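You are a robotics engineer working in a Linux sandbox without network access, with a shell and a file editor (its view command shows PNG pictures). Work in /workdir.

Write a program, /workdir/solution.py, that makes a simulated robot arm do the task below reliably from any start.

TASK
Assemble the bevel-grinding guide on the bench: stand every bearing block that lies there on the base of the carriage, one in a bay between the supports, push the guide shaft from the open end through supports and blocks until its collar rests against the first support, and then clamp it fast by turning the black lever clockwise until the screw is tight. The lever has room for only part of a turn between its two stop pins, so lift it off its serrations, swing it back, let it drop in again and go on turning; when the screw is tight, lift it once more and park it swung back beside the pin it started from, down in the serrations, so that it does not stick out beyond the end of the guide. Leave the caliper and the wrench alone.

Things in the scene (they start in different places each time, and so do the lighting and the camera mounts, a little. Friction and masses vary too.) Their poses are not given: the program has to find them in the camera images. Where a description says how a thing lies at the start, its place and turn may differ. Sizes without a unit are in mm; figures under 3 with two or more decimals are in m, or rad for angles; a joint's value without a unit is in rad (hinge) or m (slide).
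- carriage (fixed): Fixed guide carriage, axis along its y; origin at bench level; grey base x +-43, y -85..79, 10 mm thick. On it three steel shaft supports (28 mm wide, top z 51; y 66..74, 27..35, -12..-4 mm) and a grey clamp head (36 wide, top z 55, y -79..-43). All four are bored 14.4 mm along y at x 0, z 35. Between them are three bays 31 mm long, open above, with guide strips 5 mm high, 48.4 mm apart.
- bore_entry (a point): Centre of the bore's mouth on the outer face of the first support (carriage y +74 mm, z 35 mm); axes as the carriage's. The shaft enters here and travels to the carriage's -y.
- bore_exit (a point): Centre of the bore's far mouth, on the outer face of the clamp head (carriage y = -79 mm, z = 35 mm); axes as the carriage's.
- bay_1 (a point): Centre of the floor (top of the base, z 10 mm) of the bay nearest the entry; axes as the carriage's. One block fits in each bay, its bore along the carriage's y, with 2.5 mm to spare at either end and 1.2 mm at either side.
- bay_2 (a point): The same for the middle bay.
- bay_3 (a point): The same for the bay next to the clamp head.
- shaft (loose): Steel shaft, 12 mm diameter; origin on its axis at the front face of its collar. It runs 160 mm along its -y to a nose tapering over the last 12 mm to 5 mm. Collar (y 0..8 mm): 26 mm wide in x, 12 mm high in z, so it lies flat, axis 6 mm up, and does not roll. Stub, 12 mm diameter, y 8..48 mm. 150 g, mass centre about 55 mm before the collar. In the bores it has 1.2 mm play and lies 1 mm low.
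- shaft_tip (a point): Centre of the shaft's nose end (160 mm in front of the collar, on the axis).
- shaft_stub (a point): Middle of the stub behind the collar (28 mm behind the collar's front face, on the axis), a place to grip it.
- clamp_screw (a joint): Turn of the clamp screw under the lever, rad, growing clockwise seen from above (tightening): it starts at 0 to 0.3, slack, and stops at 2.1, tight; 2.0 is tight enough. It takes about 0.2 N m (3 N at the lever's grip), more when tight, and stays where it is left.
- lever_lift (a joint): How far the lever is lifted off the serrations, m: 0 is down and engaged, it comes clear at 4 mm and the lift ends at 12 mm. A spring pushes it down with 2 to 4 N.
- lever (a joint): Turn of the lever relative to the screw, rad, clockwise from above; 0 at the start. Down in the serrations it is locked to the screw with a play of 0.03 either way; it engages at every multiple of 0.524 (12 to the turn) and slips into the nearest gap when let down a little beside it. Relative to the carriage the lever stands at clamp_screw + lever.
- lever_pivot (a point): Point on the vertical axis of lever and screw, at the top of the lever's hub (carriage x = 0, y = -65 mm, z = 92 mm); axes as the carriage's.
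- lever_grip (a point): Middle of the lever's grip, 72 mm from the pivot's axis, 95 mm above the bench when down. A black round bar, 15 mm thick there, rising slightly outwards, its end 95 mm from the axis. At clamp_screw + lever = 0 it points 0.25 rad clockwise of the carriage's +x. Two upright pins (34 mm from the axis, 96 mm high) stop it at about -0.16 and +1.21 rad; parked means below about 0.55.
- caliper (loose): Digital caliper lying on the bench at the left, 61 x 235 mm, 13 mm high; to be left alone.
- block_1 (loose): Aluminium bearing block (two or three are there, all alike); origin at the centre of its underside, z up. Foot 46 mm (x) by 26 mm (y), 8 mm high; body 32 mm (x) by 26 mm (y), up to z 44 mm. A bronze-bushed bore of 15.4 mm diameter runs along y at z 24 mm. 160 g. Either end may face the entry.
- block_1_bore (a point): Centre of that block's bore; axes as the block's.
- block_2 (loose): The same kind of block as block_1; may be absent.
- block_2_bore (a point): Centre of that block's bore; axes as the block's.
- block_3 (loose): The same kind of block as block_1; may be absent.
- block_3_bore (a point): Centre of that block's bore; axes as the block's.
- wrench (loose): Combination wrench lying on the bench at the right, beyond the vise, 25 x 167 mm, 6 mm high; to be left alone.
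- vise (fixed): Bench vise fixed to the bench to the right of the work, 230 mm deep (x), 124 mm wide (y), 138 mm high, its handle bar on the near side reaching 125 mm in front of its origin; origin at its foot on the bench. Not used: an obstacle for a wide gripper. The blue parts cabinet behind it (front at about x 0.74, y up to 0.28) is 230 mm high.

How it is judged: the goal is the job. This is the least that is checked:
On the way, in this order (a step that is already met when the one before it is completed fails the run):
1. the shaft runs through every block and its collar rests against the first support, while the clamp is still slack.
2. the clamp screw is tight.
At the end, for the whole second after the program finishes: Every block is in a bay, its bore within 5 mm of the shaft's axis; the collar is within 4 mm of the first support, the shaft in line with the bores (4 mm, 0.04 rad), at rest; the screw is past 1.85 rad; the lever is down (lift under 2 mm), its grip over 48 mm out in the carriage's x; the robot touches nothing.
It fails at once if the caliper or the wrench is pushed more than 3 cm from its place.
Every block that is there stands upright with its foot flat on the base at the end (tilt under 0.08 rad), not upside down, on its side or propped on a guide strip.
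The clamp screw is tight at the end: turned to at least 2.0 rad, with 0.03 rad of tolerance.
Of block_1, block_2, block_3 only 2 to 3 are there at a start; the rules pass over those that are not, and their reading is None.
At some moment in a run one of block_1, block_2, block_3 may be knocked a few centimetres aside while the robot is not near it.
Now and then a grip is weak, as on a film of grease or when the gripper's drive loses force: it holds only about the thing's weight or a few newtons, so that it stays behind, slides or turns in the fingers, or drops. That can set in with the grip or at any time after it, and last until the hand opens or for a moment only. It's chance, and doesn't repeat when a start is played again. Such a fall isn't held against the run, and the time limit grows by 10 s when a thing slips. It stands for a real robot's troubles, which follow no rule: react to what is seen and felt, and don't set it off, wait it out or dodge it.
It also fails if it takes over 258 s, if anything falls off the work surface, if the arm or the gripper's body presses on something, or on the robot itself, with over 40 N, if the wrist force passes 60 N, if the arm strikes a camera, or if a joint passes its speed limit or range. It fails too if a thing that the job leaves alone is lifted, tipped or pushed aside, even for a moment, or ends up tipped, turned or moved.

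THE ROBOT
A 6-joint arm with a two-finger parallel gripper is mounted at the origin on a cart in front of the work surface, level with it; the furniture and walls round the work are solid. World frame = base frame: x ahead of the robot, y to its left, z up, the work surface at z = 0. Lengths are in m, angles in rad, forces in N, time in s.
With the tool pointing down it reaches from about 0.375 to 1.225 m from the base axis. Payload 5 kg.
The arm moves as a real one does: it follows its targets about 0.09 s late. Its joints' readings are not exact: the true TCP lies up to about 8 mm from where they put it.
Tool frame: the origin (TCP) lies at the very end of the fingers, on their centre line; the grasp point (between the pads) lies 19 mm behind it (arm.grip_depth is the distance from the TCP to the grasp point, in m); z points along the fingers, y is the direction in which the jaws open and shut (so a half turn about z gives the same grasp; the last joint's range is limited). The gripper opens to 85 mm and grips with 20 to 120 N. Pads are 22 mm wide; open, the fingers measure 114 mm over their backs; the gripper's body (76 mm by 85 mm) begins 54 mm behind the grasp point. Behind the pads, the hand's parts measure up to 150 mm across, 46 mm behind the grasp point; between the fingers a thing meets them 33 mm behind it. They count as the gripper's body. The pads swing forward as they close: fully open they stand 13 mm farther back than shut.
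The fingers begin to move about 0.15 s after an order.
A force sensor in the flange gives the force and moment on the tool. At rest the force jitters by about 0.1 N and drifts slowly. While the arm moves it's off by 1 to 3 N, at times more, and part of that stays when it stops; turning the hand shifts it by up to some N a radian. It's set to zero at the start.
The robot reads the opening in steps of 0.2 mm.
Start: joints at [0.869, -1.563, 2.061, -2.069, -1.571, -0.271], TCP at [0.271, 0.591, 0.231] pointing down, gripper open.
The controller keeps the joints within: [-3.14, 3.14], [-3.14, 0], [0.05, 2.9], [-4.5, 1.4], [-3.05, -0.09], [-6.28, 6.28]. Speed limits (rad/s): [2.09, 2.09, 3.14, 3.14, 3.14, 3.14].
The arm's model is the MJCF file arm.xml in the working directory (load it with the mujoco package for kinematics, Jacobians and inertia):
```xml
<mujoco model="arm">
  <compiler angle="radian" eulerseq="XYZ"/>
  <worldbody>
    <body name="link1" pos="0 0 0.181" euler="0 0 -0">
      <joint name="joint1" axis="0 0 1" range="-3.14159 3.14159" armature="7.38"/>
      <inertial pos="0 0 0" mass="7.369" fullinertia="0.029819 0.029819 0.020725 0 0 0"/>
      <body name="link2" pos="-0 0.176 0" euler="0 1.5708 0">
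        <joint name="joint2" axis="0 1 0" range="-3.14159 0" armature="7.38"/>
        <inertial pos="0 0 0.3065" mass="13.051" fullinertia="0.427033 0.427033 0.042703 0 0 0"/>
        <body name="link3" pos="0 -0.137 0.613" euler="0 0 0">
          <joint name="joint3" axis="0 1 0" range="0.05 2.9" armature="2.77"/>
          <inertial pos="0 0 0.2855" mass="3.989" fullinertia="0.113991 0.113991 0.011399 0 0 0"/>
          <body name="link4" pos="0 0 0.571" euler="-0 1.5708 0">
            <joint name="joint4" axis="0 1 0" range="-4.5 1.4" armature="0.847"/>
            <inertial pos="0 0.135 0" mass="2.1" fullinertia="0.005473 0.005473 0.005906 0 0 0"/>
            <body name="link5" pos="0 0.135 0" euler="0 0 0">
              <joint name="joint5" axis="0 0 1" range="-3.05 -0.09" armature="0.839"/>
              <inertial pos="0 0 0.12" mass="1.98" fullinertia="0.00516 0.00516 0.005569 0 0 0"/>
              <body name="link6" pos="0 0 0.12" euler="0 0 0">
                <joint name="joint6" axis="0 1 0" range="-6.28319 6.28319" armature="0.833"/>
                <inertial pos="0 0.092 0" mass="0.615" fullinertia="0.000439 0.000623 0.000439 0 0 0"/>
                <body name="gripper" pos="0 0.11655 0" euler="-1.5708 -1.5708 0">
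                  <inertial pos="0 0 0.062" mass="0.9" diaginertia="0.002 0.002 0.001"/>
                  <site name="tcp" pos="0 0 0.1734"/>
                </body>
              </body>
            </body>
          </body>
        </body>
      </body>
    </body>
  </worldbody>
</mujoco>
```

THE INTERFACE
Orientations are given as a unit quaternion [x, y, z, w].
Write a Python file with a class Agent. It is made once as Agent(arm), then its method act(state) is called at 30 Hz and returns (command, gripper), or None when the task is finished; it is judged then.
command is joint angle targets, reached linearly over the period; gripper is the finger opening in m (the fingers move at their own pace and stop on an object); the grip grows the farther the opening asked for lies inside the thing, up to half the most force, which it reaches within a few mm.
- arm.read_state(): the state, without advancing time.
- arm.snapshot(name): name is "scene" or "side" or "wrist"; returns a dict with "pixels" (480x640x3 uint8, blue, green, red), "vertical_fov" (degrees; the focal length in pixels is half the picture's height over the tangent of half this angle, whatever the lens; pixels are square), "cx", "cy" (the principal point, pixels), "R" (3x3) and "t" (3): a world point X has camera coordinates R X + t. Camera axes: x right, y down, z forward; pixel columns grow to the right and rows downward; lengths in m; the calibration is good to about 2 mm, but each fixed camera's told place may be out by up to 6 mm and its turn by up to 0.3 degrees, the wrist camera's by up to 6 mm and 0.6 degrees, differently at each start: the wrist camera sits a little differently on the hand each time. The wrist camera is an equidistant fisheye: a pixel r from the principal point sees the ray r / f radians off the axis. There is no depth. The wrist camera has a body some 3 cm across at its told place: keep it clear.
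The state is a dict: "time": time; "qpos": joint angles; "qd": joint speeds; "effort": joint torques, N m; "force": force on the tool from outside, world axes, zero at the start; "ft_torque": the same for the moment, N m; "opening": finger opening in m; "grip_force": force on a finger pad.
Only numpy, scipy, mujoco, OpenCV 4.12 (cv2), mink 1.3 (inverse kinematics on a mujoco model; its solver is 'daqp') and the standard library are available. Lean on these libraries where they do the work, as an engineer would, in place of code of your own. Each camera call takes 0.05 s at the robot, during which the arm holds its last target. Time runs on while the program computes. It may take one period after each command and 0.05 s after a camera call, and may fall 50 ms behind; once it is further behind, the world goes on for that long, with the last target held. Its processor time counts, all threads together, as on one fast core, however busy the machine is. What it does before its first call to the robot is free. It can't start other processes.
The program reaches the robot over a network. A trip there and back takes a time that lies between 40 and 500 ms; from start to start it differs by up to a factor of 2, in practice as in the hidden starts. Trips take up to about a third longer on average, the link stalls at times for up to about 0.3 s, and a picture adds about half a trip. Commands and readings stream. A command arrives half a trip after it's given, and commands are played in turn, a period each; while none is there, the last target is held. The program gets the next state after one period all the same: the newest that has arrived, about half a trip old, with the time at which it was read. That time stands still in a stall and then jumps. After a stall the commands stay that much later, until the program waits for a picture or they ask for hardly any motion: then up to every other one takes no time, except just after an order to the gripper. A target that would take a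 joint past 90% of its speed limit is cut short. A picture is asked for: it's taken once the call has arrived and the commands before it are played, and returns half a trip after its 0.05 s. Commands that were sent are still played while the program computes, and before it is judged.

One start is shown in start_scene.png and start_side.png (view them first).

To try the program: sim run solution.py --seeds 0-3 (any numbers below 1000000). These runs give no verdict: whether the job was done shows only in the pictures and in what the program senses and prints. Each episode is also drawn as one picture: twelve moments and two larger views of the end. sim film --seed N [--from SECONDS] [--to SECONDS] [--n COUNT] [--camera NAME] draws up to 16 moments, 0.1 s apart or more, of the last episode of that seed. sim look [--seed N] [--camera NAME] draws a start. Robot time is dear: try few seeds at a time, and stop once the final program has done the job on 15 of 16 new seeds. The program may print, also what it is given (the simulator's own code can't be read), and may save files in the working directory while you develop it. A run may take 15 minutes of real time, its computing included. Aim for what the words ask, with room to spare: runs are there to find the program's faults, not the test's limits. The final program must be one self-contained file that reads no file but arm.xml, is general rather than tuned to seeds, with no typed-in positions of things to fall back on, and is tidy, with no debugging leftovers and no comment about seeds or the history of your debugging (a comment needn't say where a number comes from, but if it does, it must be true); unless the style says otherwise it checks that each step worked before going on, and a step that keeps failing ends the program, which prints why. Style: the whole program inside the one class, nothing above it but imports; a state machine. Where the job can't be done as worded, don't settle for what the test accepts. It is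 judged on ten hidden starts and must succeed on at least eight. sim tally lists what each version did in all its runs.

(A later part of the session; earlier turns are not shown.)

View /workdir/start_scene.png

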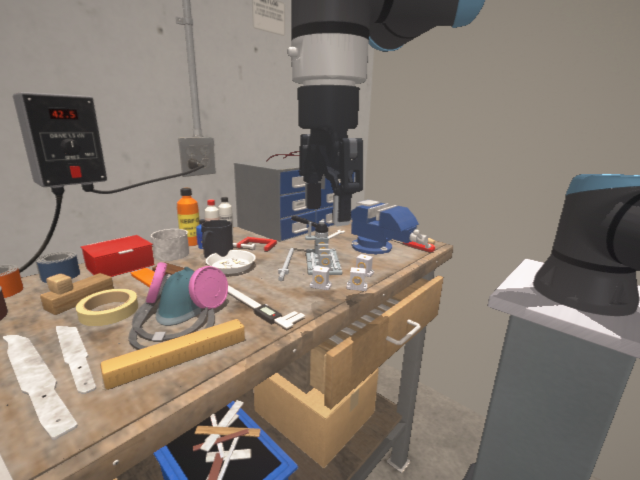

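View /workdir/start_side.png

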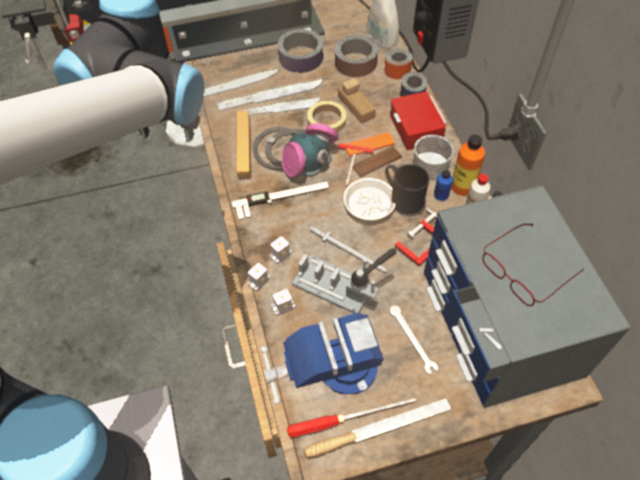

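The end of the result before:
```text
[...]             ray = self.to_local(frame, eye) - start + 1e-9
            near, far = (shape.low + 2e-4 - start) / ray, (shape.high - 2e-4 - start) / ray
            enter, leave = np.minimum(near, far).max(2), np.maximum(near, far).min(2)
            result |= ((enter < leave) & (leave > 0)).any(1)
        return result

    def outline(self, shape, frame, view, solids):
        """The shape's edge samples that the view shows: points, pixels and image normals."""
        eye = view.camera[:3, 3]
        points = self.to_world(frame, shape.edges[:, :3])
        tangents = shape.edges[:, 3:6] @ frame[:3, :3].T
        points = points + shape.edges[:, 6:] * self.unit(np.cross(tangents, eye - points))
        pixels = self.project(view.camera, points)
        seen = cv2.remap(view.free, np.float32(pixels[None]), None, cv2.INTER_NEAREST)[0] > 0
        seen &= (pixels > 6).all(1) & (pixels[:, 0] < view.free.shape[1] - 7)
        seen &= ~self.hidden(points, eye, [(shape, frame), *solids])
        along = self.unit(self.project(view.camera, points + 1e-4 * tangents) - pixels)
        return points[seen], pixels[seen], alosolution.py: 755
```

```bash
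cd /workdir && sed -n 1,480p solution.py
```

```bash
cd /workdir && sed -n 480,930p solution.py
```

```bash
cd /workdir && sed -n 930,1400p solution.py; sim tally
```

```text
import itertools
from types import SimpleNamespace

import cv2
import mink
import mujoco
import numpy as np
from numpy.lib.stride_tricks import sliding_window_view
from scipy.optimize import least_squares
from scipy.spatial.transform import Rotation


class Agent:
    """Assembles the bevel-grinding guide.

    A state machine: each state is a generator that yields once per control period and
    returns the name of the next state. Poses are 4x4 transforms in the bench's frame.
    """

    PERIOD = 1 / 30
    WORK_AREA = np.array([[0.33, 0.13], [0.71, 0.60]])  # the part of the bench that is searched and worked in
    OPEN_AREA = np.array([[0.38, 0.19], [0.57, 0.50]])  # its middle, for detours and regrasps
    SURVEY_POSES = (  # TCP x, y, z, yaw, pitch, roll
        (0.46, 0.42, 0.18, 2.1, 0.0, 0.0), (0.48, 0.31, 0.18, 1.3, -0.3, 0.0),
        (0.47, 0.40, 0.17, 0.5, 0.0, 0.3), (0.44, 0.29, 0.18, -0.2, 0.0, -0.3),
        (0.42, 0.25, 0.18, -1.0, 0.1, 0.0), (0.47, 0.38, 0.16, -1.0, -0.3, 0.0))
    TRAVEL_HEIGHT = 0.15  # of the TCP, above the vise and the lever
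    MAX_TILT = 1.12  # of the hand
    GLIMPSED, SEEN, CERTAIN = 0.38, 0.45, 0.55  # scores of a fit
    PLANAR, SPATIAL = (0, 1, 5), range(6)  # motions allowed in a fit

    BAYS = (0.0505, 0.0115, -0.0275)  # carriage y
    BASE_TOP, ENTRY_Y, BORE_Z, PIVOT_Y = 0.010, 0.074, 0.035, -0.065
    SHAFT_LENGTH, STUB_END, PAD_HALF_WIDTH = 0.160, 0.048, 0.011
    CARRIED_DEPTH = 0.06  # from here on two supports carry the shaft
    ON_SIDE = 1.76  # pitch of a block that lies on its side, propped by its foot
    NOTCH, PLAY, TIGHT = np.pi / 6, 0.03, 2.1
    LEVER_RANGE = (-0.09, 1.15)  # a little inside the stop pins

    def __init__(self, arm):
        cv2.setNumThreads(1)
        self.arm = arm
        self.model = mujoco.MjModel.from_xml_path("arm.xml")
        self.data = mujoco.MjData(self.model)
        self.configuration = mink.Configuration(self.model)
        self.tcp_task = mink.FrameTask("tcp", "site", position_cost=1.0, orientation_cost=1.0)
        self.build_shapes()
        self.hand_cache = {}
        self.errors = np.zeros(15)
        self.nominal_mount = self.focal = self.centre = None
        self.state = self.joints = self.target = None
        self.stale_periods = 0
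        self.jaw = 0.085
        self.least_grip = 0.0
        self.slipped = False  # the grip has been weak since it was last checked
        self.carriage = self.shaft = self.lever_angle = None
        self.blocks, self.bystanders = [], []
        self.lost = []  # last poses of blocks that went missing
        self.current = None  # index of the block being worked on
        self.stock_taken = self.collar_felt = False
        self.plan = None
        self.notches = 0  # how far the lever has been swung back, at most
        self.machine = self.run_machine()

    def act(self, state):
        if self.state is None:
            self.joints = np.array(state["qpos"])
            self.target = self.forward(self.joints, self.errors)
        else:
            self.stale_periods = self.stale_periods + 1 if state["time"] == self.state["time"] else 0
        self.state = state
        self.slipped = self.slipped or self.grip_is_weak()
        try:
            next(self.machine)
        except StopIteration:
            return None
        return self.joints, self.jaw

    def run_machine(self):
        states = {  # name: (state, how often it may be entered)
            "survey": (self.survey, 3),
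            "choose block": (self.choose_block, 30),
            "pick block": (self.pick_block, 14),
            "carry block": (self.carry_block, 12),
            "place block": (self.place_block, 12),
            "abandon block": (self.abandon_block, 6),
            "check block": (self.check_block, 16),
            "find block": (self.find_block, 8),
            "take stock": (self.take_stock, 4),
            "check bays": (self.check_bays, 7),
            "pick shaft": (self.pick_shaft, 6),
            "thread shaft": (self.thread_shaft, 5),
            "return shaft": (self.return_shaft, 5),
            "find shaft": (self.find_shaft, 10),
            "push shaft": (self.push_shaft, 4),
            "grip lever": (self.grip_lever, 5),
            "tighten": (self.tighten, 10),
            "swing back": (self.swing_back, 8),
            "final check": (self.final_check, 3)}
        visits = dict.fromkeys(states, 0)
        name = "survey"
        while name != "done":
            step, limit = states[name]
            visits[name] += 1
            if visits[name] > limit:
                self.report(f"giving up: '{name}' was tried {limit} times and the job does not get on")
                return
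            name = yield from step()

    def report(self, text):
        print(f"{self.state['time']:6.1f} s  {text}")

    def setback(self, reason, next_state):
        self.report(reason)
        return next_state

    # -------------------------------------------------------------------- states

    def survey(self):
        """Look at the bench from all round, calibrate, and find everything on it."""
        views = yield from self.look_over_bench()
        calibrated = self.calibrate(views)
        self.target = self.forward(self.joints, self.errors)
        if not calibrated:
            return self.setback("the pictures of the bench do not agree", "survey")

        def find(shape, yaws, keep, height=0.0, area=self.WORK_AREA):
            guesses = self.search(shape, views, area, [self.pose(z=height)], yaws, keep)
            fits = sorted((self.fit(shape, guess, views, self.PLANAR) for guess in guesses),
                          key=lambda item: -item[1])
            return [frame for frame, score in fits if score > self.GLIMPSED]

        all_round, roughly_square = np.arange(0, 2 * np.pi, 0.04), np.arange(-0.6, 0.6, 0.025)
        carriages = find(self.carriage_shape, all_round, 3)
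        shafts = find(self.shaft_shape, all_round, 3, height=0.006)
        vises = find(self.vise_shape, roughly_square, 2, area=self.WORK_AREA - [[0, 0.15], [0, 0.4]])
        calipers = find(self.caliper_shape, roughly_square, 2, area=self.WORK_AREA + [[0, 0.3], [0, 0.05]])
        self.blocks = find(self.block_shape, np.arange(0, np.pi, 0.1), 6)[:3]
        if not (carriages and shafts and vises and len(self.blocks) >= 2):
            return self.setback("carriage, shaft, vise or blocks not found", "survey")
        self.shaft = shafts[0]
        self.bystanders = [(self.fence_shape, self.pose(*self.WORK_AREA[1])), (self.vise_shape, vises[0]),
                           *((self.caliper_shape, caliper) for caliper in calipers[:1])]
        for self.carriage in carriages:
            if self.locate_lever(views):
                self.report(f"found the carriage, the shaft and {len(self.blocks)} blocks")
                return "choose block"
        return self.setback("no lever found on the carriage", "survey")

    def choose_block(self):
        """Take first a block that has fallen on the carriage, then the one nearest the bench's edge."""
        yield
        loose = [i for i, block in enumerate(self.blocks) if self.bay_of(block) is None]
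        if not loose:
            return "check bays" if self.stock_taken or len(self.blocks) == len(self.BAYS) else "take stock"
        loose.sort(key=lambda i: (not self.on_carriage(self.blocks[i]), self.blocks[i][0, 3]))
        planners = self.plan_seating, self.plan_regrasp, self.plan_turning
        for self.current, planner in itertools.product(loose, planners):
            self.plan = planner()
            if self.plan:
                return "pick block"
        return self.setback("no room to grasp any of the loose blocks", "take stock")

    def pick_block(self):
        """See that the block is still there, and grasp it as planned."""
        plan, expected = self.plan, self.blocks[self.current]
        grasp = expected @ plan.hold
        self.jaw = plan.opening
        yield from self.travel(self.downward(*expected[:2, 3], self.TRAVEL_HEIGHT, self.yaw_of(grasp)))
        view = yield from self.look()
        free = self.PLANAR if expected[2, 2] > np.cos(0.05) else ()
        found, score = self.fit(self.block_shape, expected, [view], free, self.solids(expected))
        if score < self.GLIMPSED or np.linalg.norm(found[:3, 3] - expected[:3, 3]) > 0.0015:
            return self.setback("the block is not where it was", "find block")
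        if not (yield from self.reach(grasp)):
            yield from self.withdraw()
            return self.setback("the hand met something on its way to the block", "find block")
        if not (yield from self.grip(plan.width, 0.003)):
            yield from self.let_go(plan.opening)
            return self.setback("the fingers did not close on the block", "find block")
        return "carry block"

    def carry_block(self):
        """Carry the block along its route; see how it sits in the hand at the end and after a slip."""
        plan, alarm = self.plan, self.either(self.force_over(30), self.hand_is_empty)
        for waypoint in plan.route:
            if not (yield from self.move(waypoint @ plan.hold, 0.09, alarm)):
                return self.setback("the block dropped or met something on its way", "abandon block")
            if self.slipped or waypoint is plan.route[-1]:
                if not (yield from self.review_hold()) or self.grip_is_weak():
                    return self.setback("the block has slipped in the fingers", "abandon block")
        return "place block"

    def place_block(self):
        """Creep in over the goal, where a block that slides could jam, and set it down."""
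        plan = self.plan
        while True:
            weak = self.grip_is_weak()
            alarm = self.hand_is_empty if weak else lambda: self.slipped
            if (yield from self.feel(plan.over @ plan.hold, 0.03, 8, alarm)):
                break
            if weak or not self.slipped or not (yield from self.review_hold()):
                return self.setback("the block slipped or stuck on its way into the bay", "abandon block")
        yield from self.feel(plan.goal @ plan.hold, 0.01, 5)
        self.blocks[self.current] = plan.goal
        yield from self.let_go(plan.opening)
        return "check block"

    def abandon_block(self):
        """If the fingers still have the block, lower it until it rests on something; let go."""
        block = self.blocks[self.current] = self.measured_pose() @ np.linalg.inv(self.plan.hold)
        down = self.pose(z=0.001 - self.lowest(self.block_shape, block))
        yield from self.feel(down @ self.target, 0.007, 4, self.hand_is_empty)
        yield from self.let_go(self.plan.opening)
        return "find block"

    def check_block(self):
        """See that the block stands where it was meant to."""
        goal, view = self.plan.goal, (yield from self.look())
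        found, score = self.fit(self.block_shape, goal, [view], self.PLANAR, self.solids(goal))
        if score < self.SEEN or np.linalg.norm(found[:3, 3] - goal[:3, 3]) > 0.002:
            return self.setback("the block is not seen where it was set down", "find block")
        self.blocks[self.current] = found
        bay = self.bay_of(found)
        self.report("a block is set aside for a new grasp" if bay is None else f"a block stands in bay {bay + 1}")
        return "choose block"

    def find_block(self):
        """Find the current block again near where it was, however it lies."""
        last = self.blocks.pop(self.current)
        views = yield from self.look_around(last[:3, 3])
        found = self.locate_block(views, self.around(last, 0.07), leaning=True)
        if found is None:
            self.lost.append(last)
            return self.setback("the block is not near where it was", "take stock")
        self.blocks.append(found)
        self.report(f"found the block again, tilted {np.arccos(np.clip(found[2, 2], -1, 1)):.2f} rad")
        return "choose block"

    def take_stock(self):
        """Look over the whole bench afresh, so that no block is overlooked or believed in wrongly."""
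        views = yield from self.look_over_bench()
        doubtful = self.lost + [block for block in self.blocks if self.bay_of(block) is None]
        self.blocks, self.lost = [block for block in self.blocks if self.bay_of(block) is not None], []
        while len(self.blocks) < len(self.BAYS):
            nearby = bool(doubtful)
            found = self.locate_block(views, self.around(doubtful.pop(), 0.07) if nearby else self.WORK_AREA, nearby)
            if found is not None:
                self.blocks.append(found)
            elif not nearby:
                break
        if len(self.blocks) < 2:
            return self.setback("fewer than two blocks are to be seen", "take stock")
        self.report(f"{len(self.blocks)} blocks are to be seen in all")
        self.stock_taken = True
        return "choose block"

    def check_bays(self):
        """See that every block stands flat in a bay, before the shaft goes in and once it is home."""
        views = yield from self.look_around(self.to_world(self.carriage, np.array([0, self.BAYS[1], 0])))
        threaded = self.depth_of(self.shaft) > 0
        for self.current, block in enumerate(self.blocks):
            guesses = [self.carriage @ self.pose(0, self.BAYS[self.bay_of(block)] + y, self.BASE_TOP)
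                       for y in (-0.002, 0, 0.002)]
            found, score = self.fit_block(guesses, views, self.solids(block))
            if score < self.GLIMPSED or self.bay_of(found) is None:
                return self.setback("a block is not seen to stand flat in its bay",
                                    "check bays" if threaded else "find block")
            self.blocks[self.current] = found
        return "grip lever" if threaded else "pick shaft"

    def pick_shaft(self):
        """Grasp the shaft as near its mass centre as there is room, the camera over its nose."""
        opening, solids = 0.024, self.solids(self.shaft)
        holds = (self.downward(0, y, -0.004, -np.pi / 2) for y in (-0.055, -0.045, -0.065, -0.03, -0.018, 0.028))
        hold = next((hold for hold in holds if self.can_reach(self.unrolled(self.shaft) @ hold, opening, solids)), None)
        if hold is None:
            return self.setback("no room to grasp the shaft", "find shaft")
        grasp = self.unrolled(self.shaft) @ hold
        self.jaw = opening
        yield from self.travel(self.downward(*grasp[:2, 3], self.TRAVEL_HEIGHT, self.yaw_of(grasp)))
        view = yield from self.look()
        found, score = self.fit(self.rod_shape, self.unrolled(self.shaft), [view], self.PLANAR, solids)
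        if score < self.GLIMPSED or abs(self.to_local(found, grasp[:3, 3])[0]) > 0.004:
            return self.setback("the shaft is not where it was", "find shaft")
        yield from self.reach(self.pose(z=max(0.0, 0.002 - grasp[2, 3])) @ grasp)
        if not (yield from self.grip(0.012, 0.005)):
            yield from self.let_go(opening)
            return self.setback("the fingers did not close on the shaft", "find shaft")
        self.plan = SimpleNamespace(hold=np.linalg.inv(self.unrolled(self.shaft)) @ self.target,
                                    opening=opening, route=self.shaft_route(), way_back=[])
        return "thread shaft"

    def thread_shaft(self):
        """Bring the nose before the entry and feed the shaft in until the bores carry it."""
        plan, alarm = self.plan, self.either(self.force_over(15), self.hand_is_empty)
        for index, waypoint in enumerate(plan.route):
            plan.way_back.insert(0, self.target)
            if not (yield from self.move(waypoint @ plan.hold, 0.04 if index == 2 else 0.09, alarm)) or self.slipped:
                return self.setback("the shaft slipped or met something on its way", "return shaft")
            if index == 0:
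                seen = yield from self.shaft_in_hand(plan.hold)
                if seen is None:
                    return self.setback("the shaft has slipped in the fingers", "return shaft")
                plan.hold = seen
        deepest = self.ENTRY_Y + self.PAD_HALF_WIDTH + 0.003 + max(-plan.hold[1, 3], 0.03)
        if (yield from self.feel(plan.route[-1] @ self.pose(y=-0.013) @ plan.hold, 0.012, 12, self.hand_is_empty)):
            yield from self.feel(self.in_line(deepest) @ plan.hold, 0.018, 14, self.hand_is_empty)
        self.shaft = self.target @ np.linalg.inv(plan.hold)
        if self.depth_of(self.shaft) < self.CARRIED_DEPTH:
            return self.setback("the shaft slipped or stuck on its way into the bores", "return shaft")
        yield from self.let_go(plan.opening)
        return "find shaft"

    def return_shaft(self):
        """Take a badly held shaft back to where it lay, away from the bench's edge and the caliper."""
        plan = self.plan
        if self.depth_of(self.target @ np.linalg.inv(plan.hold)) > 0:
            yield from self.feel(plan.route[-1] @ plan.hold, 0.025, 30, self.hand_is_empty)
        if self.depth_of(self.target @ np.linalg.inv(plan.hold)) == 0:
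            for frame in plan.way_back[:-1]:
                yield from self.move(frame, 0.1, self.hand_is_empty)
            yield from self.feel(plan.way_back[-1], 0.012, 5, self.hand_is_empty)
        self.shaft = self.target @ np.linalg.inv(plan.hold)
        yield from self.let_go(plan.opening)
        return "find shaft"

    def find_shaft(self):
        """See where the shaft lies, and go on from there."""
        views = yield from self.look_around(self.to_world(self.shaft, np.array([0, -0.01, 0])), 2)
        found = self.locate_shaft(views)
        if found is None:
            found = self.locate_shaft((yield from self.look_over_bench()))
        if found is None:
            return self.setback("the shaft is nowhere to be seen", "find shaft")
        self.shaft, depth = found, self.depth_of(found)
        if depth < self.CARRIED_DEPTH:
            return "pick shaft"
        if depth < self.SHAFT_LENGTH - 0.002 or not self.collar_felt:
            return "push shaft"
        self.report("the shaft is home")
        return "check bays"

    def push_shaft(self):
        """Push on the stub's end with shut fingers until the collar is felt to arrive."""
        def behind(collar_y, height):
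            y = collar_y + self.STUB_END + self.PAD_HALF_WIDTH
            return self.carriage @ self.downward(0, y, height, -np.pi / 2)

        start = self.to_local(self.carriage, self.shaft[:3, 3])[1] + 0.005
        height = self.BORE_Z - 0.014
        self.jaw = 0.0
        yield from self.travel(behind(start, self.TRAVEL_HEIGHT))
        self.collar_felt = ((yield from self.reach(behind(start, height)))
                            and (yield from self.feel(behind(self.ENTRY_Y + 0.002, height), 0.015, 14))
                            and not (yield from self.feel(behind(self.ENTRY_Y - 0.003, height), 0.002, 6)))
        if not self.collar_felt:
            self.report("the shaft did not stop where its collar should meet the support")
        self.shaft = self.in_line(self.to_local(self.carriage, self.target[:3, 3])[1]
                                  - self.STUB_END - self.PAD_HALF_WIDTH)
        yield from self.move(self.target @ self.pose(x=-0.006), 0.03)
        yield from self.withdraw()
        return "find shaft"

    def grip_lever(self):
        """See where the lever points, and take hold of it."""
        self.jaw = 0.032
        yield from self.travel(self.lever_hand(self.lever_angle, lift=0.07))
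        if not self.locate_lever([(yield from self.look())]):
            return self.setback("the lever is not seen", "grip lever")
        if not ((yield from self.reach(self.lever_hand(self.lever_angle))) and (yield from self.grip(0.015, 0.002))):
            yield from self.let_go(0.032)
            return self.setback("the fingers did not close on the lever", "grip lever")
        return "tighten"

    def tighten(self):
        """Turn clockwise up to the far pin, slowly where the screw can come to its stop."""
        end = self.LEVER_RANGE[1]
        stops = [self.TIGHT + self.PLAY - count * self.NOTCH for count in range(self.notches, -1, -1)]
        legs = [leg for stop in stops for leg in ((stop - 0.05, 0.4, 24), (stop + 0.07, 0.05, 9))]
        for angle, speed, limit in legs:
            angle = min(angle, end)
            if angle > self.lever_angle and not (yield from self.swing(angle, 0.0, speed, limit)):
                break
        else:
            self.report("the lever is at the far pin")
            return "swing back"
        stop = min(stops, key=lambda candidate: abs(candidate - self.lever_angle))
        if self.slipped or not -0.04 < self.lever_angle - stop < 0.08:
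            yield from self.let_go(0.032)
            return self.setback("the lever slipped, or jammed where the screw cannot be tight", "grip lever")
        self.report(f"the screw is tight with the lever at {self.lever_angle:.2f} rad")
        yield from self.swing(stop, 0.0, 0.2, np.inf)
        return "swing back" if stop > self.NOTCH / 2 else "final check"

    def swing_back(self):
        """Lift the lever, swing it back by whole notches, and let it drop in.

        The next turn shows whether that worked: a screw that is tight does not give.
        """
        lift, start = 0.008, self.lever_angle - self.PLAY
        count = int((start - self.LEVER_RANGE[0]) / self.NOTCH)
        self.notches += count
        yield from self.swing(start, 0.0, 0.2, np.inf)
        swung = ((yield from self.feel(self.lever_hand(start, lift), 0.012, 25))
                 and (yield from self.swing(start - count * self.NOTCH, lift, 0.5, 25)))
        if swung:
            yield from self.feel(self.lever_hand(self.lever_angle, 0.001), 0.012, 10)
            yield from self.set_jaw(0.022)
            yield from self.move(self.lever_hand(self.lever_angle), 0.03)
        if not (swung and (yield from self.grip(0.015, 0.002))):
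            yield from self.let_go(0.032)
            return self.setback("the lever jammed or slipped while it was swung back", "grip lever")
        return "tighten"

    def final_check(self):
        """Let go, and see that the lever is parked and down."""
        yield from self.swing(self.lever_angle - self.PLAY, 0.0, 0.2, np.inf)
        yield from self.let_go(0.032)
        lever = self.lever_pose(self.lever_angle)
        yield from self.move(lever @ self.downward(0, 0, self.TRAVEL_HEIGHT, np.pi))
        yield from self.travel(lever @ self.downward(0, 0, self.TRAVEL_HEIGHT, 0.1))
        views = yield from self.look_around(self.lever_hand(self.lever_angle)[:3, 3], 2)
        if not self.locate_lever(views) or self.lever_angle > self.NOTCH / 2:
            return self.setback("the lever is not parked", "grip lever")
        lever, _ = self.fit(self.lever_shape, self.lever_pose(self.lever_angle), views, (2, 5))
        if lever[2, 3] > 0.002:
            return self.setback("the lever is not down in the serrations", "grip lever")
        self.report(f"done: the lever is parked at {self.lever_angle:.2f} rad, lift {1e3 * lever[2, 3]:.1f} mm")
        return "done"

    # ------------------------------------------------------------ where things are

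    def solids(self, without=None):
        """All known things as (shape, pose), except the one with the given pose."""
        things = [(self.carriage_shape, self.carriage), (self.lever_shape, self.lever_pose(self.lever_angle)),
                  (self.shaft_shape, self.shaft), *self.bystanders,
                  *((self.block_shape, block) for block in self.blocks)]
        return [thing for thing in things if thing[1] is not without]

    def bay_of(self, block):
        """Index of the bay in which the block stands flat, or None."""
        local = np.linalg.inv(self.carriage) @ block
        if min(local[2, 2], abs(local[0, 0])) > np.cos(0.12) and abs(local[2, 0]) < 0.05:
            for index, y in enumerate(self.BAYS):
                if (np.abs(local[:3, 3] - [0, y, self.BASE_TOP]) < [0.0028, 0.0045, 0.0018]).all():
                    return index
        return None

    def on_carriage(self, block):
        """Whether the block lies on the base or against it, in the way of the others."""
        return (np.abs(self.to_local(self.carriage, block[:3, 3])[:2]) < [0.06, 0.085]).all()

    def in_line(self, collar_y, aside=0.0):
        """Pose of the shaft along the bores, between the heights of the supports' and the blocks'."""
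        return self.carriage @ self.pose(aside, collar_y, self.BORE_Z - 0.0003)

    def depth_of(self, shaft):
        """How far the shaft's nose has gone in at the entry; 0 if it is not in."""
        entry = self.to_local(shaft, self.in_line(self.ENTRY_Y)[:3, 3])
        return max(self.SHAFT_LENGTH + entry[1], 0) if np.hypot(entry[0], entry[2]) < 0.006 else 0

    def unrolled(self, shaft):
        x, y, z = shaft[:3, 1]
        return self.pose(*shaft[:3, 3], yaw=np.arctan2(-x, y), roll=np.arcsin(z))

    def lever_pose(self, angle):
        return self.carriage @ self.pose(y=self.PIVOT_Y, yaw=-0.25 - angle)

    def lever_hand(self, angle, lift=0.0):
        """TCP pose on the lever's grip. The hand leans inward, so it sweeps no more room than the lever."""
        return self.lever_pose(angle) @ self.pose(0.073, 0, 0.081 + lift, np.pi, 0.3, np.pi)

    def locate_lever(self, views):
        """Read the lever's angle from the views; tell whether the black bar was seen."""
        def brightness(angle):
            spots = self.to_world(self.lever_pose(angle), self.lever_shape.edges[:, :3]
                                  + self.lever_shape.edges[:, 6:] * [0, 0.7, 0])
            return sum(cv2.remap(view.pixels, np.float32(self.project(view.camera, spots[None])), None,
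                                 cv2.INTER_LINEAR, borderValue=(128,) * 3).mean() for view in views)
```

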